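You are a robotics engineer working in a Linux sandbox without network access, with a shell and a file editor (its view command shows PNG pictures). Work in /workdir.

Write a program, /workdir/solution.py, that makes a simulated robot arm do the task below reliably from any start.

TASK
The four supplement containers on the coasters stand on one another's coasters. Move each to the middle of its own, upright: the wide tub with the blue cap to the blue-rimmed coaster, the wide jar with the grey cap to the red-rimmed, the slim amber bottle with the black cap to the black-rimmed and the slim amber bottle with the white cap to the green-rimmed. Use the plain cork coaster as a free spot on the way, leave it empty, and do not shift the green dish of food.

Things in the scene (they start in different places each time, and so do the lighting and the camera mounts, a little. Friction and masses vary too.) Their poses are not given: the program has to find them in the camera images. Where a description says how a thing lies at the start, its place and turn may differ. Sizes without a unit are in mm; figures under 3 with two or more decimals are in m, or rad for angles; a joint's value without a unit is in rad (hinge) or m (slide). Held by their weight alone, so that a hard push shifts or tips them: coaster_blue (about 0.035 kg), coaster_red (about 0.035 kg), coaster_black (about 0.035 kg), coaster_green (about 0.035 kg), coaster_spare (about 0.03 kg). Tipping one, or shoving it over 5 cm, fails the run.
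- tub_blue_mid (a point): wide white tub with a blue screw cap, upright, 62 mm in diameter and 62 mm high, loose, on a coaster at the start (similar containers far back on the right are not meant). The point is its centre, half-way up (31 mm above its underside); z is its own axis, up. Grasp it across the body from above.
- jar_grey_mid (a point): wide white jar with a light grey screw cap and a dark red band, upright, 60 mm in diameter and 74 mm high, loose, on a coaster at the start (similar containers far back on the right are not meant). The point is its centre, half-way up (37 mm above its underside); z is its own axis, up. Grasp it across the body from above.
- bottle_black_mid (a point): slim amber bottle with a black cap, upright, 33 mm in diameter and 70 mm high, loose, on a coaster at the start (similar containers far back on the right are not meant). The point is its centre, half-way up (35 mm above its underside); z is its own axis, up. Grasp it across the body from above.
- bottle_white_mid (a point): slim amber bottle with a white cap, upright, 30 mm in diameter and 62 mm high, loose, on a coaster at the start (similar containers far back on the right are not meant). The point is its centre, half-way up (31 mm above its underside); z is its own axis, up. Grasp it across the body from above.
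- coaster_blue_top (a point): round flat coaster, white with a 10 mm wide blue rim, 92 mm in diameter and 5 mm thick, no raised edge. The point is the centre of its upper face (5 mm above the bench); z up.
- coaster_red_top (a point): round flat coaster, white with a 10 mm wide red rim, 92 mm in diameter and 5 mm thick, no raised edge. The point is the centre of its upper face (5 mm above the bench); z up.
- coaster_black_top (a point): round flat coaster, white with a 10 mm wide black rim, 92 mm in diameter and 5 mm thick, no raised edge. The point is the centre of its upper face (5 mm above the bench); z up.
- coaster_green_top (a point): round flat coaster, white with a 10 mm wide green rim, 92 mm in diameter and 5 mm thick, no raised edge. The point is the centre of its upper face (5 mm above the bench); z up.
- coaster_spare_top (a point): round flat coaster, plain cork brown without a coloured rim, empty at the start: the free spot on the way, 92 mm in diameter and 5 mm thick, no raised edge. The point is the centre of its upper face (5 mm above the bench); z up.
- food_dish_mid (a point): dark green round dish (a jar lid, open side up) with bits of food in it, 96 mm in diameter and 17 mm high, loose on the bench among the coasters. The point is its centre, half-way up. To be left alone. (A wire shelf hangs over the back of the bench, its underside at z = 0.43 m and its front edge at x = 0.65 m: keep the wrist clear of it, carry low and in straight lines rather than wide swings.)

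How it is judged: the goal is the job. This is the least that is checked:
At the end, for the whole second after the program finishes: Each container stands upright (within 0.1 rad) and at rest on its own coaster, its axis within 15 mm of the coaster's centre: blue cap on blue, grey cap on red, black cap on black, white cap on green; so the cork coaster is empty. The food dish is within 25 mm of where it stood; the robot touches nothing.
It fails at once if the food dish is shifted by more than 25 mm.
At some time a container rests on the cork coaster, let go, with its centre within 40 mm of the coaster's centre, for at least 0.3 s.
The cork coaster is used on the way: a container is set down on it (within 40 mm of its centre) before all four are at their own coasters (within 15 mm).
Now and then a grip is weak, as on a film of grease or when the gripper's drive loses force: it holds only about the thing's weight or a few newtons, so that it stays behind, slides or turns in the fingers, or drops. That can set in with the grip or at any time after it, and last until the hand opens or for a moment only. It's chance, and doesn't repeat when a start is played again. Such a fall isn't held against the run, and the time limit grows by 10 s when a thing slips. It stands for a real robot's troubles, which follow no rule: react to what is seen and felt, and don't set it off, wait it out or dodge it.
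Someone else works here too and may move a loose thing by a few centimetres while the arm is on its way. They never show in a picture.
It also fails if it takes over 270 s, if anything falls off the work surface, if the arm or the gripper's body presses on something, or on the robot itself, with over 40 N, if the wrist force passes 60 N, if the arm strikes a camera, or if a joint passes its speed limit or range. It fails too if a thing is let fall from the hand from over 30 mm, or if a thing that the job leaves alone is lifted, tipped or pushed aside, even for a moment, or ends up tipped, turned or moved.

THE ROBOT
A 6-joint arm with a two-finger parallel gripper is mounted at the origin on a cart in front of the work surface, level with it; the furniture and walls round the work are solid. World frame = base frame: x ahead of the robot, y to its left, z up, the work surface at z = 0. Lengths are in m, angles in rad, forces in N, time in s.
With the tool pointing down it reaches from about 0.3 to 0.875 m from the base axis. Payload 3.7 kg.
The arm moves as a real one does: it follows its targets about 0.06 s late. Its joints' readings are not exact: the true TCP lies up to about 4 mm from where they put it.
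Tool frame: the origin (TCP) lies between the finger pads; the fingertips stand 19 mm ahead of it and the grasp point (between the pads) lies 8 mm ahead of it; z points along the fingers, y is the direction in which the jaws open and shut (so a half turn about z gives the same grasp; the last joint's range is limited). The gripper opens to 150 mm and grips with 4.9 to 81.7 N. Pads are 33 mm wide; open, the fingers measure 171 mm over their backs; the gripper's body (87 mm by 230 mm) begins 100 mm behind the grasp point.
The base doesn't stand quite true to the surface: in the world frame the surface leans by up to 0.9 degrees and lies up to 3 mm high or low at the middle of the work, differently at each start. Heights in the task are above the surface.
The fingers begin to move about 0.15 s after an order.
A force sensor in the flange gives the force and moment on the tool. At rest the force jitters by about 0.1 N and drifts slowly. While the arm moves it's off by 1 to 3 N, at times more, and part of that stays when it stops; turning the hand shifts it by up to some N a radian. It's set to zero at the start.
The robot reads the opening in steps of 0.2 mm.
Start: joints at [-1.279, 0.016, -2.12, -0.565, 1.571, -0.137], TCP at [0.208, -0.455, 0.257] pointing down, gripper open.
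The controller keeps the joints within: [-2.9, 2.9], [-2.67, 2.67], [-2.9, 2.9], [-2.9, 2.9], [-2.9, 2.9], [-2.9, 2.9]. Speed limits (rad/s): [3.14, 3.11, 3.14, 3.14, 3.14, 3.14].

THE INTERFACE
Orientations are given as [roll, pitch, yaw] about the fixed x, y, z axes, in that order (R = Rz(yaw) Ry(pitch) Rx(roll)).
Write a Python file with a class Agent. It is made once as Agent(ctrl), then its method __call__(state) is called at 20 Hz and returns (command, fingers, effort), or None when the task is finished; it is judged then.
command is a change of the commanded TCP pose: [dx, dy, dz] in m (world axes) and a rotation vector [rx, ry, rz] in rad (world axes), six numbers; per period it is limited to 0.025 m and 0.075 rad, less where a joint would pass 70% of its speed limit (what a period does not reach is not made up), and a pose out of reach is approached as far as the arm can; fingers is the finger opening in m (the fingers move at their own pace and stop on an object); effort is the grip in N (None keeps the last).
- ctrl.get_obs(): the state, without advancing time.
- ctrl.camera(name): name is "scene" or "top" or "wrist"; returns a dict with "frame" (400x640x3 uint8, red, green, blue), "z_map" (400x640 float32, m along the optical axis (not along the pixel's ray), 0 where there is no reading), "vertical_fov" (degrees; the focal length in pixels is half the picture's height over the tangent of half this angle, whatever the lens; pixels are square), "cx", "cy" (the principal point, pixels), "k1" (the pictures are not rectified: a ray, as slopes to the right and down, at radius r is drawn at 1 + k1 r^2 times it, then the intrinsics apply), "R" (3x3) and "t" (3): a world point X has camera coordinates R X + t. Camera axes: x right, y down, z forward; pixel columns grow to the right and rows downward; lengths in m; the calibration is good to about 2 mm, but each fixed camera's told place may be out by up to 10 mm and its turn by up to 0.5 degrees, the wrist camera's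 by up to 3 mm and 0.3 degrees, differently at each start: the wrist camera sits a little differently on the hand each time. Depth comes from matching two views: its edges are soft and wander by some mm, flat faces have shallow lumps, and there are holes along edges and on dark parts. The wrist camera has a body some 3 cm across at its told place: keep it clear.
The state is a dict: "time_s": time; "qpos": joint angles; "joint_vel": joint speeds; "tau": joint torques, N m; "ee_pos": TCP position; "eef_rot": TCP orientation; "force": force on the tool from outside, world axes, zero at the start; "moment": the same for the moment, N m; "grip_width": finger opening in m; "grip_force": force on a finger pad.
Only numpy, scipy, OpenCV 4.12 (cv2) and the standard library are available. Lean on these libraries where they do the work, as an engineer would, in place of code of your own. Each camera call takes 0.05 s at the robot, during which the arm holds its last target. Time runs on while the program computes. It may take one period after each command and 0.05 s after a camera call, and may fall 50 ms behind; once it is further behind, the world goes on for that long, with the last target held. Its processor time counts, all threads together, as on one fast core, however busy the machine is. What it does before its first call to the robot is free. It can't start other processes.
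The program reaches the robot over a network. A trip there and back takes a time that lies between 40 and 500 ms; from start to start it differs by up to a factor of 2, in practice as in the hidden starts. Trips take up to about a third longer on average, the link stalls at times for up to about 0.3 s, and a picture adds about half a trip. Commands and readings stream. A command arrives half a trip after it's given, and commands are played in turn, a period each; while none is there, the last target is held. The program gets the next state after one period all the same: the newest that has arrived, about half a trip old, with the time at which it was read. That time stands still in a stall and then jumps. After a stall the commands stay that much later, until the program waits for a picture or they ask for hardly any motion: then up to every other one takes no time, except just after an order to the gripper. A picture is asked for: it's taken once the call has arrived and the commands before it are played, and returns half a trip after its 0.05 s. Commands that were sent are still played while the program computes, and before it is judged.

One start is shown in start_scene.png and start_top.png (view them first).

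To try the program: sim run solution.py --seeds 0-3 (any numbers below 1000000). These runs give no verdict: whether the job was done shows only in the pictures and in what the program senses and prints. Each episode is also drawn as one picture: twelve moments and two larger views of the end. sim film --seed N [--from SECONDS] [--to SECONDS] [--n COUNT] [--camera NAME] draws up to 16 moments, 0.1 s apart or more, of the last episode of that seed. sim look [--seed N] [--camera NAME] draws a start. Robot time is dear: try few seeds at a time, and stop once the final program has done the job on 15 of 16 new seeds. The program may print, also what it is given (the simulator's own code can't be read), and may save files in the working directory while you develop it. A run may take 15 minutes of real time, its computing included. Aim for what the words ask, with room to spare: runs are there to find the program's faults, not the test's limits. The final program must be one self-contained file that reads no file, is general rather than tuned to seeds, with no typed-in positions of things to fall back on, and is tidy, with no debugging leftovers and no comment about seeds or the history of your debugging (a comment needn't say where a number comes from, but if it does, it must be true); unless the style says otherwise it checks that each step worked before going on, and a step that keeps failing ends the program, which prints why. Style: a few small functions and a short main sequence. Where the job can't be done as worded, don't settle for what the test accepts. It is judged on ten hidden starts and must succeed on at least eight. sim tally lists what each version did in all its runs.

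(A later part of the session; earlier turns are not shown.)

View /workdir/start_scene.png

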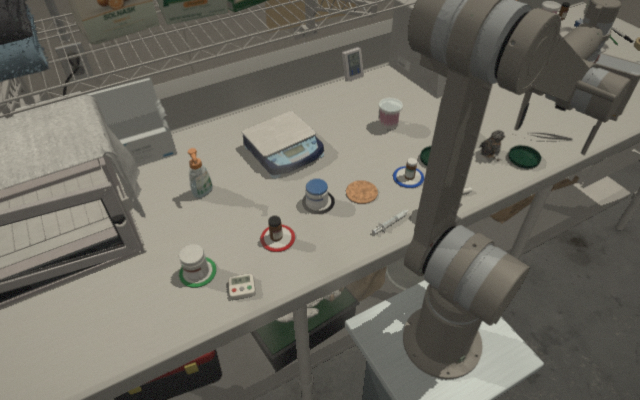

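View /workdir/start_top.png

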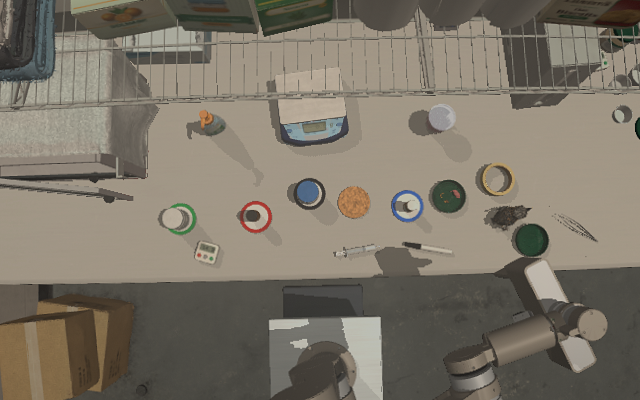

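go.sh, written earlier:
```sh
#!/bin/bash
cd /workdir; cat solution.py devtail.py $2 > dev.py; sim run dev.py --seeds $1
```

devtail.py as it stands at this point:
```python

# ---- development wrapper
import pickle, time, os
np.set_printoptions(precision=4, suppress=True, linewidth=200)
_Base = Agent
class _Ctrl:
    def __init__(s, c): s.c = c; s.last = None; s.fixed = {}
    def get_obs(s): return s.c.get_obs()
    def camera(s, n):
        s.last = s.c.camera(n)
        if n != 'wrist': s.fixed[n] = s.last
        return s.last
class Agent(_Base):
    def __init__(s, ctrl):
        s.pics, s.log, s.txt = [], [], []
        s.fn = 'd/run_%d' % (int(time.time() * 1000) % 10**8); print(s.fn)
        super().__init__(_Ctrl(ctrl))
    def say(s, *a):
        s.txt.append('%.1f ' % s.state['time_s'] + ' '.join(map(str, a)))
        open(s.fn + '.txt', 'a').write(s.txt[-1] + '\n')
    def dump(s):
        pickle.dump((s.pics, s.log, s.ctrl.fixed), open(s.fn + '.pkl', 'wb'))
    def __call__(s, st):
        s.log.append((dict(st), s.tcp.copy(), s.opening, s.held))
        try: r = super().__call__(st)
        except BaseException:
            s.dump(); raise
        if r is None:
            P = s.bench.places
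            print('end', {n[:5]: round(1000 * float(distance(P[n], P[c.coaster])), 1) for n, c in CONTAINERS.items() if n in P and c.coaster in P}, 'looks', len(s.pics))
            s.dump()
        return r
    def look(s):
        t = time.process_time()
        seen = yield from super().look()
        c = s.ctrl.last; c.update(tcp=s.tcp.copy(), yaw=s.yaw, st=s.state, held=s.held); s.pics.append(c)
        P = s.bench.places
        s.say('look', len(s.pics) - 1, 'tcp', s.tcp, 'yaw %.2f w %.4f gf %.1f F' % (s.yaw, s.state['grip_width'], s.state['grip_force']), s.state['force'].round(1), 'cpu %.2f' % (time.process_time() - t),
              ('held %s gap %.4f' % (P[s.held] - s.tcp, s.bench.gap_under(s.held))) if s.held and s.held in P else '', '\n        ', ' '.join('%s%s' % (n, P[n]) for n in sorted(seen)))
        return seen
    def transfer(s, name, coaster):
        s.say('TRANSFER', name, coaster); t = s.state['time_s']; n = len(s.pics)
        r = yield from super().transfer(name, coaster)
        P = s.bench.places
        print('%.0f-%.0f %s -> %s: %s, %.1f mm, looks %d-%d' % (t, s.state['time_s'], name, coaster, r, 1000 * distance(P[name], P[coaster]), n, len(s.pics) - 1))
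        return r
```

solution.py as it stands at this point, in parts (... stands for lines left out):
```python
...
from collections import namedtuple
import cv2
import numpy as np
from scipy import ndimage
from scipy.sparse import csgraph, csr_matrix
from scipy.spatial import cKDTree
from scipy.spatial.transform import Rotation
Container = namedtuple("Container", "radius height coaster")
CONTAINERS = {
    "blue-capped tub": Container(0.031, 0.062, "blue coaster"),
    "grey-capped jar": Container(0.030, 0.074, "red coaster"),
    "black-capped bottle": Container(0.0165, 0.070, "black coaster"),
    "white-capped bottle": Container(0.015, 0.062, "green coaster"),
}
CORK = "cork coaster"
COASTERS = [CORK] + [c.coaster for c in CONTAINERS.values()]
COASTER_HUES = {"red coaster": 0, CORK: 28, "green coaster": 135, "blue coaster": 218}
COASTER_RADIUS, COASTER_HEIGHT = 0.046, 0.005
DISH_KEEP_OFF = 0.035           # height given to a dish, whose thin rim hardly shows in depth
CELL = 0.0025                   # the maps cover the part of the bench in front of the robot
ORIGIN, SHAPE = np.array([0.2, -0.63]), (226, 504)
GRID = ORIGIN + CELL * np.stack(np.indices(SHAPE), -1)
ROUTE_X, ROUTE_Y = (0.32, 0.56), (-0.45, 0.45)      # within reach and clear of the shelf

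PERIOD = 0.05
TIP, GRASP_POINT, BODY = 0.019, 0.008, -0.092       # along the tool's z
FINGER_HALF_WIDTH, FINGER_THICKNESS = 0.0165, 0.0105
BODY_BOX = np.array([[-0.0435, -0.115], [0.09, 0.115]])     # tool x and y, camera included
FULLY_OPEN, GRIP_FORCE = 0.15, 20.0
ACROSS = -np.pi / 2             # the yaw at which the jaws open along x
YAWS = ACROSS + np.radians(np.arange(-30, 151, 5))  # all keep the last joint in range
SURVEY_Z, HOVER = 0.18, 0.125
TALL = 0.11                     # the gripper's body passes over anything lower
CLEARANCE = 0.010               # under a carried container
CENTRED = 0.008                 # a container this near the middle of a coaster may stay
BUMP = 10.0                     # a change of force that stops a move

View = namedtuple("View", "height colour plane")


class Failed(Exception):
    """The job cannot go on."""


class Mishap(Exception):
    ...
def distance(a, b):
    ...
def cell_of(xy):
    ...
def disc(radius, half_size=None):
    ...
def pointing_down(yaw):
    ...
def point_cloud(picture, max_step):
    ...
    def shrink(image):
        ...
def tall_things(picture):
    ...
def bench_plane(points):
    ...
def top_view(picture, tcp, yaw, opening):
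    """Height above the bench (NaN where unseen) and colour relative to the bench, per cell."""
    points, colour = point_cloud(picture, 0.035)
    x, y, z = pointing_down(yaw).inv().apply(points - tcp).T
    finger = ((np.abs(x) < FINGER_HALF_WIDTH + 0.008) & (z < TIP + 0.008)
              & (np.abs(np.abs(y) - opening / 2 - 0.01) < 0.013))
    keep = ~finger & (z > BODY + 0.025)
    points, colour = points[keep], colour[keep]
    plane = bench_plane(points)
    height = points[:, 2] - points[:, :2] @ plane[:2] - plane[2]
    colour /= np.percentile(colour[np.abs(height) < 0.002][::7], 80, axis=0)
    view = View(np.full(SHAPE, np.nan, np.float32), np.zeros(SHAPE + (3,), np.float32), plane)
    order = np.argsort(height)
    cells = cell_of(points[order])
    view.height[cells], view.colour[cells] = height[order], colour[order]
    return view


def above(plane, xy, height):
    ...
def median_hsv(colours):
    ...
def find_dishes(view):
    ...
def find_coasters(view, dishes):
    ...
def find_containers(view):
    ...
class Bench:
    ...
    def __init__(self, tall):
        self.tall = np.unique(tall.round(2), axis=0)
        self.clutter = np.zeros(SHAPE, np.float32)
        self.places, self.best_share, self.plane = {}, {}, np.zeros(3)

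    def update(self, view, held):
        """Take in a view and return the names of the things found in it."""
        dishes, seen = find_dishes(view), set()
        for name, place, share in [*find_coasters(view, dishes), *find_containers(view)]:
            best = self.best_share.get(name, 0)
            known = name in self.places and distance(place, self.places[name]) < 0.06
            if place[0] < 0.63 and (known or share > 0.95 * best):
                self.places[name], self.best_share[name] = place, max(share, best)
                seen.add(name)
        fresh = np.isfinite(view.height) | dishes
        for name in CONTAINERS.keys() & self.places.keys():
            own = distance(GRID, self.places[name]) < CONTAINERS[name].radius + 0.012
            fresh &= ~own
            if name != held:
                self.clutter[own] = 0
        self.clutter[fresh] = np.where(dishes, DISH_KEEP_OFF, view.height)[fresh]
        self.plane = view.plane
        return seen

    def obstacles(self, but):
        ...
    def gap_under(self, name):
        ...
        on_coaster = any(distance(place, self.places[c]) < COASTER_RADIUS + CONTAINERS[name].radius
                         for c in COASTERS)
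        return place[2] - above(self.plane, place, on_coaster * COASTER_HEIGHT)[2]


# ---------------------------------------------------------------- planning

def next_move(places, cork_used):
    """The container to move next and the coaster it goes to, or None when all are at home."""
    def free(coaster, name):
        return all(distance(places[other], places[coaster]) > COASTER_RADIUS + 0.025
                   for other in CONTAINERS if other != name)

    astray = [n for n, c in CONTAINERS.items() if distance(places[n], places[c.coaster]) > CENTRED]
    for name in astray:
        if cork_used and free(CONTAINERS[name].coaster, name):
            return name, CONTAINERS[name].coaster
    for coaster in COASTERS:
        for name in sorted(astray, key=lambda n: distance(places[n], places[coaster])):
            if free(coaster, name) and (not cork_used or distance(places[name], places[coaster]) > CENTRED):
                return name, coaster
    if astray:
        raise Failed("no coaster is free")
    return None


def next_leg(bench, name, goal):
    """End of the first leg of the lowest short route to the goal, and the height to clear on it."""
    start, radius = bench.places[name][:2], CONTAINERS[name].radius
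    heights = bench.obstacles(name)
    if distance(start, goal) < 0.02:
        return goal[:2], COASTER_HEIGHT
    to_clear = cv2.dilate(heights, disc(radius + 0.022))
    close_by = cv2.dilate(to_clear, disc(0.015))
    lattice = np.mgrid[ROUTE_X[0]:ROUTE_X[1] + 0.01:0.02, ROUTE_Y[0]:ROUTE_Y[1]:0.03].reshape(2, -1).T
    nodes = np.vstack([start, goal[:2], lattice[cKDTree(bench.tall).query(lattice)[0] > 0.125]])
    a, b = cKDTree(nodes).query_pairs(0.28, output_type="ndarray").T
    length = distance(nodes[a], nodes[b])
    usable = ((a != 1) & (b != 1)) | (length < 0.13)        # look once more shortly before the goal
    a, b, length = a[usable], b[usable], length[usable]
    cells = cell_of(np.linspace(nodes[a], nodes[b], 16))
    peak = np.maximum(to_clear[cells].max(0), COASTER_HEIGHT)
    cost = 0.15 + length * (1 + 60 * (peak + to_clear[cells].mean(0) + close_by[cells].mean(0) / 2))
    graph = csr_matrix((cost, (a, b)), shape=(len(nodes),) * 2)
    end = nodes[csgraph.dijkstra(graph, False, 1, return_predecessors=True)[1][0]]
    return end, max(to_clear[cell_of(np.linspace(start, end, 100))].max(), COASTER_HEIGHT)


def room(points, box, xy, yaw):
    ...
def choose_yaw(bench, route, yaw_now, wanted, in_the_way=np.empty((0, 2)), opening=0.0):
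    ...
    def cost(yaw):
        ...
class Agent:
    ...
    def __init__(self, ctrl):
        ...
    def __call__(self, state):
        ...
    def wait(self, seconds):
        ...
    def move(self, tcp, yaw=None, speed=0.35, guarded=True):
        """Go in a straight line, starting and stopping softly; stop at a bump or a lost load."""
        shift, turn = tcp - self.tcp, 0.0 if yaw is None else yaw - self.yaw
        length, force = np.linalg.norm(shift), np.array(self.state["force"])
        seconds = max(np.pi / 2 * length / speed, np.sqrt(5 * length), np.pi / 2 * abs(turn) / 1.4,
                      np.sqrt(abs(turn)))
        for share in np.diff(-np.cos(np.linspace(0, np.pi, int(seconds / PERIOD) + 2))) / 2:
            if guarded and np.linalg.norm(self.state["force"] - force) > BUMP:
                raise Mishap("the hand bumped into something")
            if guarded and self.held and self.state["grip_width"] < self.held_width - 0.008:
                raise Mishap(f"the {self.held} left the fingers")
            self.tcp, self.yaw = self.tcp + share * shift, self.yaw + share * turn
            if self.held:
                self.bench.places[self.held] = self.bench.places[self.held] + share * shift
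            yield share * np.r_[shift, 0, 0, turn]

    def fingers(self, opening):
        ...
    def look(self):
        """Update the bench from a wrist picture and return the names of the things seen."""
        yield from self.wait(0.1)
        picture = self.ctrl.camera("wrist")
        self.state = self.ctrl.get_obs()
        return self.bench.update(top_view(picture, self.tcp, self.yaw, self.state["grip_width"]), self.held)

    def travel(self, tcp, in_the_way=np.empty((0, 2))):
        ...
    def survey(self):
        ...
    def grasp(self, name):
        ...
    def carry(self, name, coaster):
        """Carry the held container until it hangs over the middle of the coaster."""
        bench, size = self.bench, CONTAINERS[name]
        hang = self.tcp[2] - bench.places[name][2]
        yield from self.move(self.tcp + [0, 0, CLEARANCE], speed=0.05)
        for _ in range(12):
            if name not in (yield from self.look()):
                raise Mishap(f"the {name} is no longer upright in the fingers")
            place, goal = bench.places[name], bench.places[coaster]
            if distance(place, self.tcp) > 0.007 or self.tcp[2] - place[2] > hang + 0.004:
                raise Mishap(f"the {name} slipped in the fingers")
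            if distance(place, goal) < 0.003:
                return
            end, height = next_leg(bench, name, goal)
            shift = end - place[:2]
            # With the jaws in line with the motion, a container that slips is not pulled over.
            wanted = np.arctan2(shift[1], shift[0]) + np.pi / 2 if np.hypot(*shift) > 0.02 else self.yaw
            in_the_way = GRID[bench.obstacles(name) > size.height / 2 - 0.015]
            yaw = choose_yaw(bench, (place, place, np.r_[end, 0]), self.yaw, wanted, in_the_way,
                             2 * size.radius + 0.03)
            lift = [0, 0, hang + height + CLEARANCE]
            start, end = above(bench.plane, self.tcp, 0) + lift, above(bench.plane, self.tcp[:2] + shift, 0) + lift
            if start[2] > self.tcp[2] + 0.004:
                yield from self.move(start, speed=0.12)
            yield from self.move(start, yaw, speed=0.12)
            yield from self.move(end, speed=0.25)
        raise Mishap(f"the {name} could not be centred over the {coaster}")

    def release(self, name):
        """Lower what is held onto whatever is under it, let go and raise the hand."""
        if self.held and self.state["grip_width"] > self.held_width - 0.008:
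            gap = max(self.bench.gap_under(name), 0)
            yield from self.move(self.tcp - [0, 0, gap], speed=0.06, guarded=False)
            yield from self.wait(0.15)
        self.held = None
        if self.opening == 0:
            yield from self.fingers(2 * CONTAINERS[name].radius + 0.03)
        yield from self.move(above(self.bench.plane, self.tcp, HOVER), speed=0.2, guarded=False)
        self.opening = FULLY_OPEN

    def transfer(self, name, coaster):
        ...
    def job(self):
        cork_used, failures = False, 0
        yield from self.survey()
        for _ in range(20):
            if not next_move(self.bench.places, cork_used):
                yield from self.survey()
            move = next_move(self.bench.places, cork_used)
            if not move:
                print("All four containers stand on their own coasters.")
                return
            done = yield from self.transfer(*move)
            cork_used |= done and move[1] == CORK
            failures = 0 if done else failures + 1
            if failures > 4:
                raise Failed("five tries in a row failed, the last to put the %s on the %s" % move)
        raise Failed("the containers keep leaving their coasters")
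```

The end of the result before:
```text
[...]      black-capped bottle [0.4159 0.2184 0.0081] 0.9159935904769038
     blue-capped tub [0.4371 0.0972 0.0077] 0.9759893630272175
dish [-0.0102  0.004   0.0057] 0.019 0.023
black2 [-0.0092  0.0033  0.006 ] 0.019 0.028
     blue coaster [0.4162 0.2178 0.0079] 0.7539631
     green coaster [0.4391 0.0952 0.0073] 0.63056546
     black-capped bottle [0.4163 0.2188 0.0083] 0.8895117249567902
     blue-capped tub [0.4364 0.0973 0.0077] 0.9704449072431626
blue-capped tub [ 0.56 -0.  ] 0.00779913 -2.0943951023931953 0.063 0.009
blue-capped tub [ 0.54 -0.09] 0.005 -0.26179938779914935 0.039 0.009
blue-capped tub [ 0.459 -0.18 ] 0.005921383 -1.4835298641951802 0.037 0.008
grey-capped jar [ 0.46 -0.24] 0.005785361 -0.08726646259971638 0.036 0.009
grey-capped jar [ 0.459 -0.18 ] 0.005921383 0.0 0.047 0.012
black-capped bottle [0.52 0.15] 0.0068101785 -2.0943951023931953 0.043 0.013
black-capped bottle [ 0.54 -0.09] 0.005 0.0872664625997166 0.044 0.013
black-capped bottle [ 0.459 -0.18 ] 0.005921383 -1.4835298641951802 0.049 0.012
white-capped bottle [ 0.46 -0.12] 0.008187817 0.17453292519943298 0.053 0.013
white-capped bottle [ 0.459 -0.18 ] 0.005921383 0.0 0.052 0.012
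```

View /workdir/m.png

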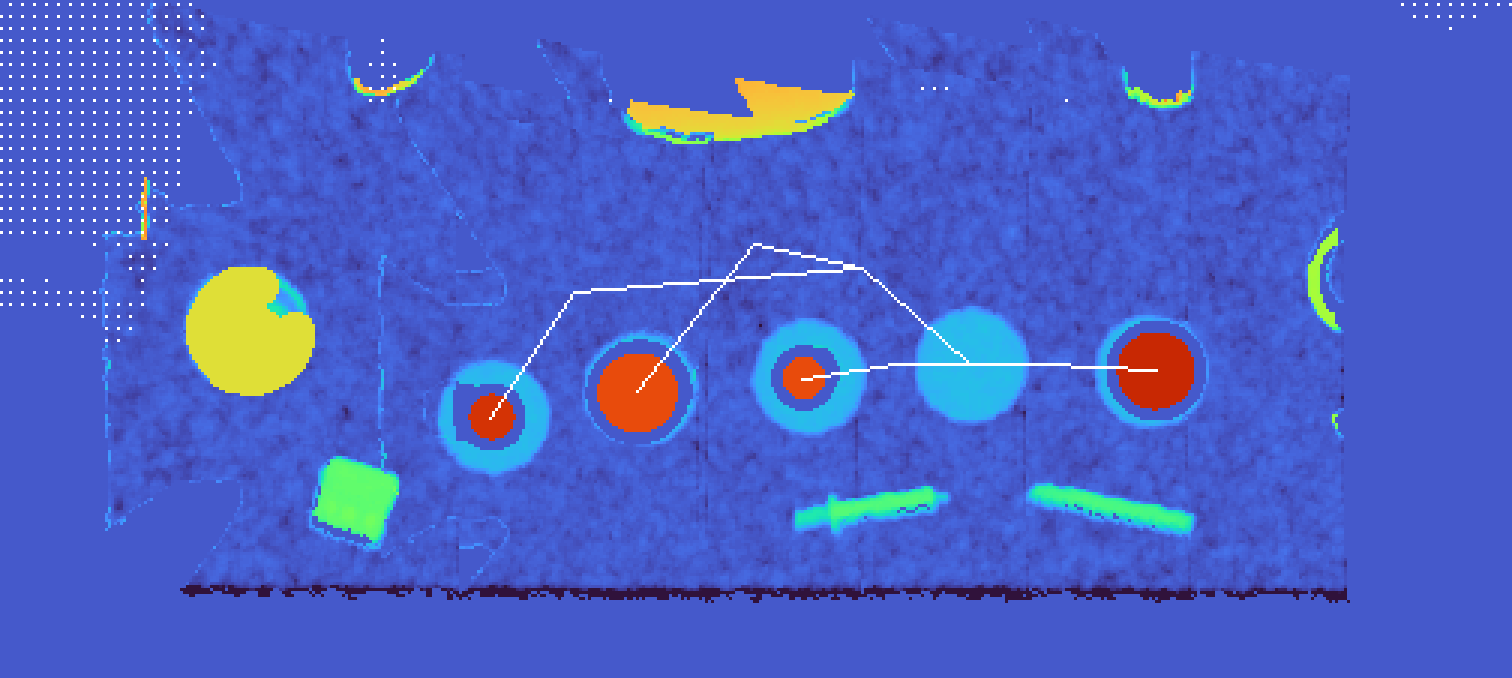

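```bash
cd /workdir; sed -i 's/np.arange(-30, 151, 5)/np.arange(-25, 156, 5)/; s/(length < 0.13)/(length < 0.16)/' solution.py; ./go.sh 1; cat $(ls -t d/run*.txt | head -1)
```

```text
seed 1: stopped at 136.75 s: the program stopped with an error, or used up its computing time (136.75 s, 1.5 s of it while the program computed)
  peaks (forces smoothed over 0.04 s; joint_speed as a share of its limit): {'wrist_N': 28.1, 'joint_speed': 0.58}
  printed:
    Traceback (most recent call last):
      File "/workdir/dev.py", line 499, in __call__
        s.dump()
        ~~~~~~^^
      File "/workdir/dev.py", line 490, in dump
        pickle.dump((s.pics, s.log, s.ctrl.fixed), open(s.fn + '.pkl', 'wb'))
        ~~~~~~~~~~~^^^^^^^^^^^^^^^^^^^^^^^^^^^^^^^^^^^^^^^^^^^^^^^^^^^^^^^^^^
    OSError: [Errno 27] File too large
    d/run_18683532
    10-25 white-capped bottle -> cork coaster: True, 2.1 mm, looks 5-10
    25-42 grey-capped jar -> red coaster: True, 2.2 mm, looks 11-17
    Recovering: the hand bumped into something
    42-57 black-capped bottle -> black coaster: False, 491.3 mm, looks 18-22
    Recovering: the hand bumped into something
    57-70 blue-capped tub -> blue coaster: False, 123.1 mm, looks 23-26
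    70-89 blue-capped tub -> blue coaster: True, 2.0 mm, looks 27-32
    89-106 black-capped bottle -> black coaster: True, 2.4 mm, looks 33-39
    106-124 white-capped bottle -> green coaster: True, 2.7 mm, looks 40-47
    Recovering: the hand bumped into something
    124-128 grey-capped jar -> red coaster: True, 1.9 mm, looks 48-48
    All four containers stand on their own coasters.
    end {'blue-': 0.5, 'grey-': 0.3, 'black': 3.5, 'white': 1.3} looks 54
seed 1 drawn, picture: /workdir/pics/film_4_1.png
1 run
3.2 look 0 tcp [ 0.44 -0.3   0.18] yaw -1.57 w 0.1499 gf 0.0 F [-2.6 -0.6  0.1] cpu 0.09  
         black coaster[ 0.4542 -0.3307  0.0081] cork coaster[ 0.4594 -0.1807  0.008 ] grey-capped jar[ 0.4537 -0.3337  0.0085]
5.0 look 1 tcp [ 0.44 -0.13  0.18] yaw -1.57 w 0.1499 gf 0.0 F [-2.2 -1.4  0.3] cpu 0.09  
         black coaster[ 0.4525 -0.33    0.0074] cork coaster[ 0.4594 -0.1802  0.0075] red coaster[ 0.4496 -0.045   0.0077] white-capped bottle[ 0.45   -0.045   0.0078]
6.7 look 2 tcp [0.44 0.04 0.18] yaw -1.57 w 0.1499 gf 0.0 F [-2.1 -1.2 -0.1] cpu 0.06  
         blue coaster[0.4169 0.2175 0.0081] blue-capped tub[0.4377 0.0943 0.008 ] green coaster[0.44   0.0959 0.0076] red coaster[ 0.4491 -0.0457  0.0072] white-capped bottle[ 0.4494 -0.0419  0.0074]
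8.4 look 3 tcp [0.44 0.21 0.18] yaw -1.57 w 0.1499 gf 0.0 F [-2.5 -1.2  0.4] cpu 0.06  
         black-capped bottle[0.4175 0.2175 0.0079] blue coaster[0.4156 0.218  0.0078] blue-capped tub[0.4374 0.0963 0.0076] green coaster[0.4391 0.094  0.0072]
10.1 look 4 tcp [0.44 0.38 0.18] yaw -1.57 w 0.1499 gf 0.0 F [-2.1 -1.3  0.1] cpu 0.08  
         blue coaster[0.4155 0.2179 0.0074]
10.1 TRANSFER white-capped bottle cork coaster
12.8 look 5 tcp [ 0.4494 -0.0419  0.1324] yaw -1.57 w 0.0901 gf 0.0 F [-2.6 -0.1  0.5] cpu 0.08  
         cork coaster[ 0.4591 -0.1799  0.0072] green coaster[0.4397 0.0941 0.0079] red coaster[ 0.4501 -0.0452  0.0075] white-capped bottle[ 0.4487 -0.0437  0.0078]
14.8 look 6 tcp [ 0.4487 -0.0437  0.0468] yaw -1.57 w 0.0901 gf 0.0 F [-2.4 -0.3  0.1] cpu 0.08  
         cork coaster[ 0.4593 -0.1792  0.0074] red coaster[ 0.4491 -0.0454  0.0076] white-capped bottle[ 0.45   -0.045   0.0079]
17.1 look 7 tcp [ 0.45   -0.045   0.0569] yaw -1.57 w 0.0291 gf 19.8 F [-2.3 -1.  -0.4] cpu 0.06 held [ 0.0025  0.     -0.0376] gap 0.0117 
         cork coaster[ 0.4594 -0.1799  0.0073] red coaster[ 0.4488 -0.047   0.0076] white-capped bottle[ 0.4525 -0.045   0.0193]
20.7 look 8 tcp [ 0.4569 -0.1799  0.0582] yaw 0.09 w 0.0291 gf 19.8 F [ 2.4  6.6 -0.4] cpu 0.08 held [-0.0007 -0.0001 -0.0385] gap 0.0119 
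         black coaster[ 0.4489 -0.3327  0.0079] cork coaster[ 0.4547 -0.1826  0.0078] red coaster[ 0.4442 -0.0473  0.0078] white-capped bottle[ 0.4562 -0.18    0.0197]
21.8 look 9 tcp [ 0.4554 -0.1826  0.0568] yaw 0.09 w 0.0291 gf 19.8 F [2.3 7.5 0. ] cpu 0.07 held [-0.0017  0.0013 -0.0396] gap 0.0093 
         black coaster[ 0.4495 -0.3325  0.008 ] cork coaster[ 0.4546 -0.1828  0.0078] red coaster[ 0.4443 -0.0472  0.0079] white-capped bottle[ 0.4537 -0.1812  0.0171]
24.7 look 10 tcp [ 0.4554 -0.1826  0.1278] yaw 0.09 w 0.0922 gf 0.0 F [ 2.7  6.9 -0.2] cpu 0.10  
         black coaster[ 0.4495 -0.3321  0.0078] cork coaster[ 0.4539 -0.1815  0.0077] green coaster[0.4358 0.0919 0.0078] grey-capped jar[ 0.4502 -0.3333  0.0082] red coaster[ 0.4447 -0.0478  0.0077] white-capped bottle[ 0.4547 -0.1796  0.0079]
24.7 TRANSFER grey-capped jar red coaster
27.4 look 11 tcp [ 0.4502 -0.3333  0.1332] yaw -1.57 w 0.1200 gf 0.0 F [-1.9 -0.7 -0. ] cpu 0.06  
         black coaster[ 0.4543 -0.3309  0.0082] cork coaster[ 0.46   -0.18    0.0081] grey-capped jar[ 0.4533 -0.3361  0.0086]
29.2 look 12 tcp [ 0.4533 -0.3361  0.0536] yaw -1.57 w 0.1200 gf 0.0 F [-2.4 -0.2  0.1] cpu 0.07  
         black coaster[ 0.4537 -0.3317  0.0083] grey-capped jar[ 0.4537 -0.3352  0.0087]
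31.6 look 13 tcp [ 0.4537 -0.3352  0.0637] yaw -1.57 w 0.0586 gf 19.9 F [-2.6 -0.8 -1.8] cpu 0.07 held [ 0.0013  0.0002 -0.0439] gap 0.0116 
         black coaster[ 0.4545 -0.3318  0.0082] grey-capped jar[ 0.455  -0.335   0.0198]
34.4 look 14 tcp [ 0.5388 -0.2702  0.0635] yaw -0.52 w 0.0586 gf 19.9 F [ 2.1  2.9 -1.5] cpu 0.08 held [ 0.0011  0.0012 -0.045 ] gap 0.0163 
         black coaster[ 0.4503 -0.332   0.0081] grey-capped jar[ 0.5398 -0.269   0.0185]
36.8 look 15 tcp [ 0.5589 -0.1212  0.0622] yaw -0.17 w 0.0586 gf 19.9 F [ 2.7  5.  -1.6] cpu 0.08 held [-0.0002  0.0017 -0.0453] gap 0.0151 
         black coaster[ 0.4497 -0.331   0.0078] grey-capped jar[ 0.5587 -0.1195  0.0169]
39.2 look 16 tcp [ 0.4449 -0.0495  0.0644] yaw 0.26 w 0.0586 gf 19.9 F [ 2.   8.2 -1. ] cpu 0.10 held [-0.0013  0.0007 -0.0451] gap 0.0116 
         blue-capped tub[0.4339 0.0919 0.0082] cork coaster[ 0.4539 -0.1827  0.0075] green coaster[0.4347 0.0913 0.0078] grey-capped jar[ 0.4435 -0.0488  0.0193] red coaster[ 0.4451 -0.0481  0.0077] white-capped bottle[ 0.4543 -0.1786  0.0078]
42.2 look 17 tcp [ 0.4449 -0.0495  0.1277] yaw 0.26 w 0.1092 gf 0.0 F [2.  7.7 0.2] cpu 0.09  
         black coaster[ 0.4488 -0.3331  0.0075] blue coaster[0.4113 0.2141 0.0079] blue-capped tub[0.4342 0.0919 0.008 ] cork coaster[ 0.4541 -0.1835  0.0075] green coaster[0.4351 0.092  0.0077] grey-capped jar[ 0.4462 -0.0488  0.0079] red coaster[ 0.4442 -0.0482  0.0076] white-capped bottle[ 0.4537 -0.1775  0.0076]
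42.2 TRANSFER black-capped bottle black coaster
45.1 look 18 tcp [0.4175 0.2175 0.1329] yaw -1.57 w 0.0931 gf 0.0 F [-2.2 -1.4  0.2] cpu 0.08  
         black-capped bottle[0.4168 0.2182 0.0081] blue coaster[0.4161 0.2183 0.0078] blue-capped tub[0.4375 0.0988 0.0076] green coaster[0.4395 0.0949 0.0072]
47.0 look 19 tcp [0.4168 0.2182 0.0511] yaw -1.57 w 0.0931 gf 0.0 F [-2.3 -1.3  0.6] cpu 0.07  
         black-capped bottle[0.4175 0.2178 0.0083] blue coaster[0.416  0.2176 0.0079] green coaster[0.4396 0.095  0.0073]
49.3 look 20 tcp [0.4175 0.2178 0.0613] yaw -1.57 w 0.0317 gf 19.7 F [-1.9 -0.9 -0.5] cpu 0.05 held [ 0.0025 -0.0003 -0.0418] gap 0.0117 
         black-capped bottle[0.42   0.2175 0.0195] blue coaster[0.416  0.2172 0.0079] green coaster[0.4399 0.0954 0.0073]
51.6 look 21 tcp [0.5175 0.1503 0.0629] yaw -2.01 w 0.0317 gf 19.7 F [-5.1 -0.8 -0.4] cpu 0.08 held [ 0.0012 -0.0016 -0.0431] gap 0.0178 
         black-capped bottle[0.5188 0.1487 0.0198] blue coaster[0.4174 0.2162 0.008 ] blue-capped tub[0.4398 0.0955 0.0079] green coaster[0.4407 0.0937 0.0075]
57.0 look 22 tcp [0.5175 0.1503 0.127 ] yaw -0.00 w 0.0894 gf 0.0 F [2.4 6.6 0.6] cpu 0.07  
         black-capped bottle[0.5193 0.1531 0.0022] blue coaster[0.4111 0.2161 0.0081] green coaster[0.4355 0.0931 0.0076] red coaster[ 0.4448 -0.0474  0.0073]
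57.0 TRANSFER blue-capped tub blue coaster
59.7 look 23 tcp [0.4398 0.0955 0.1329] yaw -1.75 w 0.1220 gf 0.0 F [-2.5 -0.5 -0.1] cpu 0.09  
         black-capped bottle[0.5219 0.1522 0.0023] blue coaster[0.4167 0.2171 0.0081] blue-capped tub[0.4384 0.0959 0.0079] green coaster[0.4404 0.0948 0.0075] red coaster[ 0.4506 -0.0458  0.0071]
61.6 look 24 tcp [0.4384 0.0959 0.0469] yaw -1.75 w 0.1220 gf 0.0 F [-3.3 -1.6  0.5] cpu 0.08  
         blue-capped tub[0.4374 0.0946 0.008 ] green coaster[0.4397 0.0937 0.0076] red coaster[ 0.45   -0.0449  0.0072]
64.0 look 25 tcp [0.4374 0.0946 0.057 ] yaw -1.75 w 0.0605 gf 20.0 F [-3.  -1.1 -1.5] cpu 0.09 held [ 0.001  -0.0001 -0.0374] gap 0.0120 
         blue-capped tub[0.4385 0.0945 0.0196] green coaster[0.4401 0.0935 0.0076] red coaster[ 0.4502 -0.0448  0.0072]
69.5 look 26 tcp [0.4374 0.0946 0.1276] yaw 0.16 w 0.1126 gf 0.0 F [2.  7.4 0.3] cpu 0.09  
         black-capped bottle[0.5184 0.1525 0.002 ] blue coaster[0.4111 0.2155 0.008 ] blue-capped tub[0.4396 0.0957 0.0079] cork coaster[ 0.4537 -0.1825  0.007 ] green coaster[0.4338 0.0936 0.0076] grey-capped jar[ 0.4452 -0.0462  0.0076] red coaster[ 0.4443 -0.0483  0.0073]
69.5 TRANSFER blue-capped tub blue coaster
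72.3 look 27 tcp [0.4396 0.0957 0.1329] yaw -1.57 w 0.1220 gf 0.0 F [-2.2 -1.2  0.1] cpu 0.09  
         black-capped bottle[0.5209 0.1531 0.0025] blue coaster[0.4161 0.2169 0.0081] blue-capped tub[0.4427 0.0966 0.0079] green coaster[0.4402 0.0949 0.0076] red coaster[ 0.4493 -0.0448  0.0071]
74.2 look 28 tcp [0.4427 0.0966 0.0469] yaw -1.57 w 0.1220 gf 0.0 F [-2.4 -1.   0.4] cpu 0.07  
         blue-capped tub[0.443  0.0959 0.008 ] green coaster[0.4397 0.0941 0.0076] red coaster[ 0.4489 -0.0442  0.0072]
76.7 look 29 tcp [0.443  0.0959 0.057 ] yaw -1.57 w 0.0601 gf 20.0 F [-2. -1. -1.] cpu 0.07 held [ 0.002   0.0006 -0.0378] gap 0.0116 
         blue-capped tub[0.445  0.0965 0.0192] green coaster[0.4396 0.0934 0.0076] red coaster[ 0.4494 -0.0444  0.0072]
82.0 look 30 tcp [0.438  0.0594 0.2435] yaw -0.17 w 0.0599 gf 20.0 F [ 2.5  5.8 -1.1] cpu 0.10 held [-0.0015  0.0006 -0.0407] gap 0.1954 
         black coaster[ 0.4485 -0.3315  0.0066] black-capped bottle[0.5191 0.1525 0.0018] blue coaster[0.4119 0.2174 0.008 ] blue-capped tub[0.4365 0.06   0.2028] cork coaster[ 0.4542 -0.1816  0.0068] green coaster[0.435  0.094  0.0075] grey-capped jar[ 0.445  -0.0462  0.0076] red coaster[ 0.4445 -0.0474  0.0072] white-capped bottle[ 0.4548 -0.1771  0.007 ]
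86.4 look 31 tcp [0.4134 0.2168 0.0627] yaw 0.17 w 0.0599 gf 20.0 F [ 2.   7.4 -1.2] cpu 0.06 held [-0.0018  0.0017 -0.0406] gap 0.0142 
         black-capped bottle[0.5175 0.154  0.0019] blue coaster[0.4114 0.2157 0.0079] blue-capped tub[0.4116 0.2186 0.0221] green coaster[0.4343 0.0922 0.0074]
89.5 look 32 tcp [0.4134 0.2168 0.1279] yaw 0.17 w 0.1183 gf 0.0 F [2.  7.8 0.2] cpu 0.08  
         black-capped bottle[0.518  0.1555 0.0017] blue coaster[0.4107 0.2158 0.0078] blue-capped tub[0.4121 0.2173 0.0082] green coaster[0.4352 0.092  0.0073] red coaster[ 0.444  -0.0472  0.0068]
89.5 TRANSFER black-capped bottle black coaster
92.3 look 33 tcp [0.518  0.1555 0.1267] yaw -1.57 w 0.0931 gf 0.0 F [-2.2 -0.8 -0. ] cpu 0.05  
         black-capped bottle[0.5225 0.1534 0.0022] blue coaster[0.4162 0.2173 0.0079] green coaster[0.4398 0.0951 0.0074]
94.2 look 34 tcp [0.5225 0.1534 0.0452] yaw -1.57 w 0.0931 gf 0.0 F [-2.3 -1.4  0.9] cpu 0.06  
         black-capped bottle[0.5226 0.1531 0.0024] blue coaster[0.4156 0.2169 0.0081] green coaster[0.4393 0.0947 0.0075]
96.5 look 35 tcp [0.5226 0.1531 0.0554] yaw -1.57 w 0.0321 gf 19.7 F [-2.3 -1.  -0.3] cpu 0.09 held [ 0.0036  0.0006 -0.0419] gap 0.0115 
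         black-capped bottle[0.5262 0.1537 0.0134] blue coaster[0.416  0.2164 0.008 ] green coaster[0.4392 0.0946 0.0075]
98.8 look 36 tcp [0.5564 0.0294 0.0593] yaw -1.75 w 0.0321 gf 19.7 F [-3.3 -1.2 -0.3] cpu 0.06 held [ 0.0024 -0.0006 -0.043 ] gap 0.0146 
         black-capped bottle[0.5587 0.0288 0.0163] green coaster[0.4398 0.0935 0.0077] grey-capped jar[ 0.4514 -0.0463  0.0078] red coaster[ 0.4503 -0.0459  0.0074]
101.2 look 37 tcp [ 0.5376 -0.2094  0.0593] yaw -1.75 w 0.0321 gf 19.7 F [-3.3 -0.5  0.4] cpu 0.10 held [ 0.003  -0.0006 -0.0432] gap 0.0140 
         black coaster[ 0.4548 -0.33    0.0078] black-capped bottle[ 0.5406 -0.21    0.0161] cork coaster[ 0.4592 -0.1812  0.0078] white-capped bottle[ 0.4598 -0.181   0.0081]
103.4 look 38 tcp [ 0.4519 -0.3294  0.0616] yaw -1.66 w 0.0321 gf 19.7 F [-2.5 -0.6  0. ] cpu 0.07 held [ 0.0019 -0.0005 -0.0433] gap 0.0101 
         black coaster[ 0.4543 -0.3317  0.0082] black-capped bottle[ 0.4537 -0.3299  0.0183]
106.3 look 39 tcp [ 0.4519 -0.3294  0.1282] yaw -1.66 w 0.0864 gf 0.0 F [-2.4 -1.4 -0.1] cpu 0.06  
         black coaster[ 0.4559 -0.3313  0.0082] black-capped bottle[ 0.4554 -0.329   0.0086] cork coaster[ 0.4597 -0.18    0.0081]
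106.3 TRANSFER white-capped bottle green coaster
107.9 look 40 tcp [ 0.4598 -0.181   0.1331] yaw -1.57 w 0.0901 gf 0.0 F [-2.2 -1.2  0.5] cpu 0.10  
         black coaster[ 0.4545 -0.3307  0.0077] cork coaster[ 0.4594 -0.1801  0.0077] red coaster[ 0.4496 -0.0464  0.0079] white-capped bottle[ 0.4581 -0.1811  0.0081]
109.9 look 41 tcp [ 0.4581 -0.1811  0.0471] yaw -1.57 w 0.0901 gf 0.0 F [-1.8 -1.3  0.4] cpu 0.09  
         black coaster[ 0.4553 -0.3305  0.0078] cork coaster[ 0.459  -0.1801  0.0078] white-capped bottle[ 0.4581 -0.1806  0.0081]
112.3 look 42 tcp [ 0.4581 -0.1806  0.0571] yaw -1.57 w 0.0289 gf 20.0 F [-1.8 -1.2 -0.4] cpu 0.09 held [ 0.0018 -0.0005 -0.0379] gap 0.0114 
         black coaster[ 0.4549 -0.3309  0.0077] cork coaster[ 0.459  -0.181   0.0078] white-capped bottle[ 0.4599 -0.181   0.0191]
115.0 look 43 tcp [ 0.5382 -0.0895  0.0604] yaw -0.70 w 0.0289 gf 20.0 F [ 1.6  2.3 -0.5] cpu 0.05 held [ 0.0014  0.0025 -0.0386] gap 0.0200 
         cork coaster[ 0.4559 -0.1808  0.0076] white-capped bottle[ 0.5396 -0.0871  0.0219]
117.3 look 44 tcp [ 0.5386 -0.0025  0.056 ] yaw -0.00 w 0.0289 gf 20.0 F [ 2.6  6.7 -0.2] cpu 0.09 held [-0.0011  0.0025 -0.0393] gap 0.0149 
         cork coaster[ 0.4552 -0.1824  0.0074] white-capped bottle[0.5375 0.     0.0166]
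120.2 look 45 tcp [0.4409 0.091  0.0619] yaw 0.79 w 0.0289 gf 20.0 F [ 0.1  9.7 -0.6] cpu 0.06 held [-0.0012  0.0004 -0.0392] gap 0.0151 
         blue coaster[0.4114 0.2128 0.0079] blue-capped tub[0.4132 0.214  0.0083] green coaster[0.4353 0.0902 0.0076] red coaster[ 0.4446 -0.0498  0.0075] white-capped bottle[0.4397 0.0914 0.0227]
121.4 look 46 tcp [0.4365 0.0898 0.0566] yaw 0.79 w 0.0289 gf 20.0 F [ 0.3 10.6 -0.2] cpu 0.08 held [-0.0015  0.0002 -0.0395] gap 0.0094 
         blue coaster[0.4115 0.2126 0.008 ] blue-capped tub[0.4127 0.2149 0.0083] green coaster[0.4354 0.0901 0.0076] red coaster[ 0.4449 -0.0494  0.0075] white-capped bottle[0.435  0.09   0.0171]
124.2 look 47 tcp [0.4365 0.0898 0.1276] yaw 0.79 w 0.0805 gf 0.0 F [ 0.3 10.3  0. ] cpu 0.06  
         blue coaster[0.4113 0.2124 0.0078] blue-capped tub[0.4129 0.2143 0.0081] green coaster[0.4344 0.0901 0.0075] red coaster[ 0.4437 -0.0504  0.0074] white-capped bottle[0.4371 0.0904 0.0078]
124.2 TRANSFER grey-capped jar red coaster
127.6 look 48 tcp [ 0.4509 -0.0421  0.1273] yaw -1.50 w 0.1467 gf 0.0 F [-1.8 -0.9  0.5] cpu 0.10  
         cork coaster[ 0.4593 -0.1795  0.0073] green coaster[0.44   0.0943 0.0078] grey-capped jar[ 0.4492 -0.0472  0.008 ] red coaster[ 0.4497 -0.0454  0.0075]
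129.7 look 49 tcp [ 0.44 -0.3   0.18] yaw -1.57 w 0.1499 gf 0.0 F [-2.8 -0.6 -0.2] cpu 0.06  
         black coaster[ 0.4557 -0.3315  0.0081] black-capped bottle[ 0.454  -0.3285  0.0085] cork coaster[ 0.4596 -0.1805  0.008 ]
131.3 look 50 tcp [ 0.44 -0.13  0.18] yaw -1.57 w 0.1499 gf 0.0 F [-2.2 -1.   0.1] cpu 0.08  
         cork coaster[ 0.4592 -0.1808  0.0075] grey-capped jar[ 0.4487 -0.0475  0.008 ] red coaster[ 0.4497 -0.0448  0.0077]
133.1 look 51 tcp [0.44 0.04 0.18] yaw -1.57 w 0.1499 gf 0.0 F [-2.4 -0.6  0.1] cpu 0.08  
         blue coaster[0.4169 0.2175 0.0081] green coaster[0.4403 0.0962 0.0076] grey-capped jar[ 0.4493 -0.046   0.0076] red coaster[ 0.4496 -0.0458  0.0072] white-capped bottle[0.4416 0.0908 0.0078]
134.8 look 52 tcp [0.44 0.21 0.18] yaw -1.57 w 0.1499 gf 0.0 F [-2.3 -1.5  0.4] cpu 0.07  
         blue coaster[0.4153 0.2175 0.0078] blue-capped tub[0.4163 0.2188 0.0081] green coaster[0.4393 0.0951 0.0072] white-capped bottle[0.4406 0.0949 0.0075]
136.6 look 53 tcp [0.44 0.38 0.18] yaw -1.57 w 0.1499 gf 0.0 F [-2.1 -0.9  0. ] cpu 0.05  
         blue coaster[0.4159 0.2185 0.0074]
```

View /workdir/pics/film_4_1.png

```bash
cd /workdir; rm -f d/run*; python3 - <<'E'
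import re
s=open('solution.py').read()
def rep(a,b):
    global s
    assert s.count(a)==1,a
    s=s.replace(a,b)
rep("""BUMP = 10.0                     # a change of force that stops a move
""","""BUMP = 10.0                     # a change of force that stops a move
FORCE_PER_TURN = 7.0            # allowance per rad for the sensor's shift when the hand turns
""")
rep("- force) > BUMP:","- force) > BUMP + FORCE_PER_TURN * abs(turn):")
rep("""    finger = ((np.abs(x) < FINGER_HALF_WIDTH + 0.008) & (z < TIP + 0.008)
              & (np.abs(np.abs(y) - opening / 2 - 0.01) < 0.013))
""","""    finger = ((np.abs(x) < FINGER_HALF_WIDTH + 0.012) & (z < TIP + 0.010)
              & (np.abs(y) > opening / 2 - 0.005) & (np.abs(y) < FULLY_OPEN / 2 + 0.025))
""")
rep("""        picture = self.ctrl.camera("wrist")
        self.state = self.ctrl.get_obs()
        return self.bench.update(top_view(picture, self.tcp, self.yaw, self.state["grip_width"]), self.held)
""","""        before = self.state["grip_width"]
        picture = self.ctrl.camera("wrist")
        self.state = self.ctrl.get_obs()
        view = top_view(picture, self.tcp, self.yaw, min(before, self.state["grip_width"]))
        return self.bench.update(view, self.held)
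""")
rep("""speed=0.2, guarded=False)
        self.opening = FULLY_OPEN
""","""speed=0.2, guarded=False)
""")
rep("""            if distance(place, self.tcp) > 0.007 or self.tcp[2] - place[2] > hang + 0.004:
""","""            sideways, _, below = pointing_down(self.yaw).inv().apply(place - self.tcp)
            if abs(sideways) > 0.006 or below > hang + 0.004:
""")
rep("""        self.places, self.best_share, self.plane = {}, {}, np.zeros(3)
""","""        self.places, self.best_share, self.at_home, self.plane = {}, {}, {}, np.zeros(3)
""")
rep("""        fresh = np.isfinite(view.height) | dishes
        for name in CONTAINERS.keys() & self.places.keys():
            own = distance(GRID, self.places[name]) < CONTAINERS[name].radius + 0.012
""","""        fresh = np.isfinite(view.height) | dishes
        for name in CONTAINERS.keys() & self.places.keys():
            radius, _, coaster = CONTAINERS[name]
            off = distance(self.places[name], self.places[coaster]) if coaster in self.places else np.inf
            if {name, coaster} <= seen or off > 2 * CENTRED:    # only one picture compares finely
                self.at_home[name] = off < CENTRED
            own = distance(GRID, self.places[name]) < radius + 0.012
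""")
rep("def next_move(places, cork_used):","def next_move(bench, cork_used):")
rep("""    astray = [n for n, c in CONTAINERS.items() if distance(places[n], places[c.coaster]) > CENTRED]
""","""    places = bench.places
    astray = [name for name in CONTAINERS if not bench.at_home.get(name)]
""")
s=s.replace("next_move(self.bench.places,","next_move(self.bench,")
open('solution.py','w').write(s)
s=open('devtail.py').read()
rep("""        pickle.dump((s.pics, s.log, s.ctrl.fixed), open(s.fn + '.pkl', 'wb'))
""","""        pickle.dump((s.log, s.ctrl.fixed), open(s.fn + '.pkl', 'wb'))
        for i in range(0, len(s.pics), 10): pickle.dump(s.pics[i:i + 10], open(s.fn + '_%02d.pics' % (i // 10), 'wb'))
""")
rep("'tcp', s.tcp,","'tcp', s.tcp, 'err', ((s.state['ee_pos']-s.tcp)*1000).round(1),")
open('devtail.py','w').write(s)
E
df -h . | tail -1; ./go.sh 10-12
```

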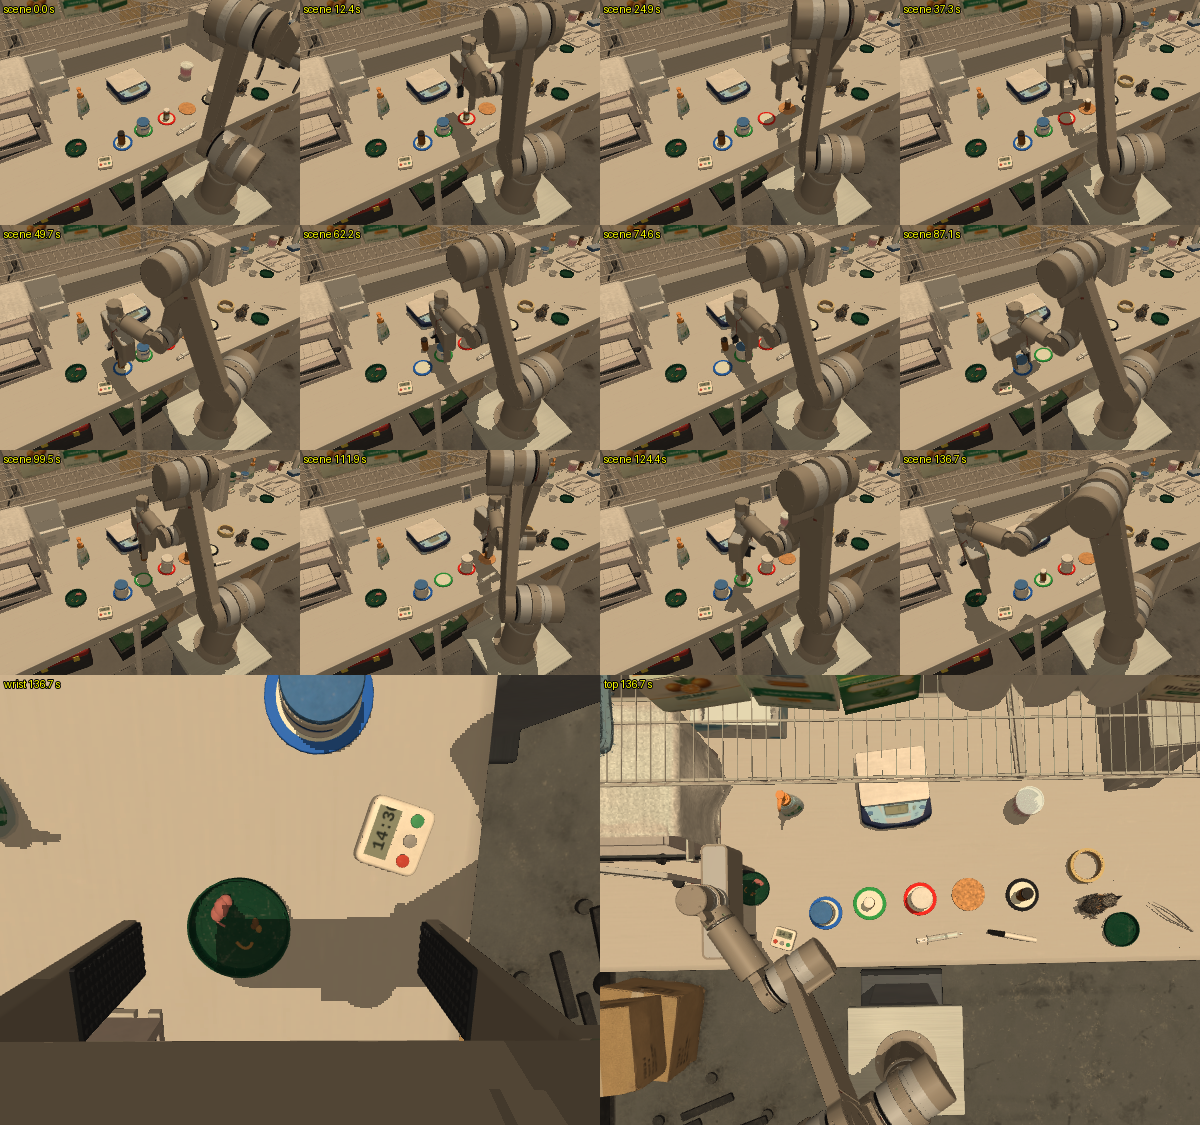

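```text
/dev/vda        252G  2.5G   79G   4% /
seed 10: ran (147.76 s, 2.26 s of it while the program computed)
  peaks (forces smoothed over 0.04 s; joint_speed as a share of its limit): {'wrist_N': 19.18, 'joint_speed': 0.58}
  printed:
    d/run_18963901
    11-25 white-capped bottle -> cork coaster: True, 3.2 mm, looks 5-9
    25-49 blue-capped tub -> blue coaster: True, 0.3 mm, looks 10-18
    49-77 white-capped bottle -> green coaster: True, 1.7 mm, looks 19-27
    77-94 black-capped bottle -> cork coaster: True, 0.3 mm, looks 28-33
    94-116 grey-capped jar -> red coaster: True, 2.3 mm, looks 34-41
    116-136 black-capped bottle -> black coaster: True, 1.7 mm, looks 42-48
    All four containers stand on their own coasters.
    end {'blue-': 5.3, 'grey-': 1.5, 'black': 2.2, 'white': 3.6} looks 54
seed 11: ran (251.72 s, 2.97 s of it while the program computed)
  peaks (forces smoothed over 0.04 s; joint_speed as a share of its limit): {'wrist_N': 17.8, 'joint_speed': 0.66}
  printed:
    d/run_18964018
    11-30 grey-capped jar -> cork coaster: True, 2.9 mm, looks 5-10
    Recovering: the black-capped bottle slipped in the fingers
    30-45 black-capped bottle -> black coaster: False, 421.8 mm, looks 11-15
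    Recovering: the blue-capped tub slipped in the fingers
    45-58 blue-capped tub -> blue coaster: False, 86.9 mm, looks 16-20
    Recovering: the blue-capped tub slipped in the fingers
    58-86 blue-capped tub -> blue coaster: True, 5.9 mm, looks 21-29
    Recovering: the black-capped bottle is no longer upright in the fingers
    86-97 black-capped bottle -> black coaster: False, 417.3 mm, looks 30-33
    Recovering: the black-capped bottle is no longer upright in the fingers
    97-116 black-capped bottle -> black coaster: False, 143.2 mm, looks 34-39
    Recovering: the black-capped bottle is no longer upright in the fingers
    116-127 black-capped bottle -> black coaster: False, 139.5 mm, looks 40-43
    Recovering: the black-capped bottle is no longer upright in the fingers
    127-137 black-capped bottle -> black coaster: False, 132.2 mm, looks 44-47
    Recovering: the black-capped bottle is no longer upright in the fingers
    137-165 black-capped bottle -> black coaster: True, 7.5 mm, looks 48-55
    Recovering: the white-capped bottle is no longer upright in the fingers
    165-177 white-capped bottle -> green coaster: False, 292.8 mm, looks 56-59
    177-194 blue-capped tub -> blue coaster: True, 1.3 mm, looks 60-66
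    Recovering: the white-capped bottle is no longer upright in the fingers
    194-204 white-capped bottle -> green coaster: False, 285.2 mm, looks 67-70
    Recovering: the white-capped bottle is no longer upright in the fingers
    204-213 white-capped bottle -> green coaster: False, 286.0 mm, looks 71-74
    Recovering: the white-capped bottle is no longer upright in the fingers
    Giving up: not found, or not upright: white-capped bottle
    end {'blue-': 2.7, 'grey-': 535.3, 'black': 8.7} looks 94
seed 12: ran (138.88 s, 1.49 s of it while the program computed)
  peaks (forces smoothed over 0.04 s; joint_speed as a share of its limit): {'wrist_N': 24.58, 'joint_speed': 0.44}
  printed:
    d/run_18964370
    17-29 white-capped bottle -> cork coaster: True, 0.9 mm, looks 10-14
    Recovering: the blue-capped tub slipped in the fingers
    29-53 blue-capped tub -> blue coaster: False, 153.9 mm, looks 15-22
    Recovering: the blue-capped tub slipped in the fingers
    53-61 blue-capped tub -> blue coaster: False, 146.3 mm, looks 23-26
    Recovering: the blue-capped tub slipped in the fingers
    61-78 blue-capped tub -> blue coaster: False, 8.2 mm, looks 27-32
    78-87 blue-capped tub -> blue coaster: True, 4.5 mm, looks 33-37
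    Recovering: the white-capped bottle is no longer upright in the fingers
    87-95 white-capped bottle -> green coaster: False, 634.0 mm, looks 38-41
    Recovering: the white-capped bottle is no longer upright in the fingers
    95-111 white-capped bottle -> green coaster: False, 599.8 mm, looks 42-47
    Recovering: the white-capped bottle is no longer upright in the fingers
    111-121 white-capped bottle -> green coaster: False, 607.8 mm, looks 48-51
    Recovering: the white-capped bottle is no longer upright in the fingers
    121-129 white-capped bottle -> green coaster: False, 605.6 mm, looks 52-55
    Recovering: the white-capped bottle is no longer upright in the fingers
    129-137 white-capped bottle -> green coaster: False, 605.4 mm, looks 56-59
    Giving up: five tries in a row failed, the last to put the white-capped bottle on the green coaster
    end {'blue-': 5.1, 'grey-': 242.1, 'black': 242.2, 'white': 605.4} looks 60
seed 10 drawn, picture: /workdir/pics/film_7_10.png
seed 11 drawn, picture: /workdir/pics/film_7_11.png
seed 12 drawn, picture: /workdir/pics/film_7_12.png
3 run
```

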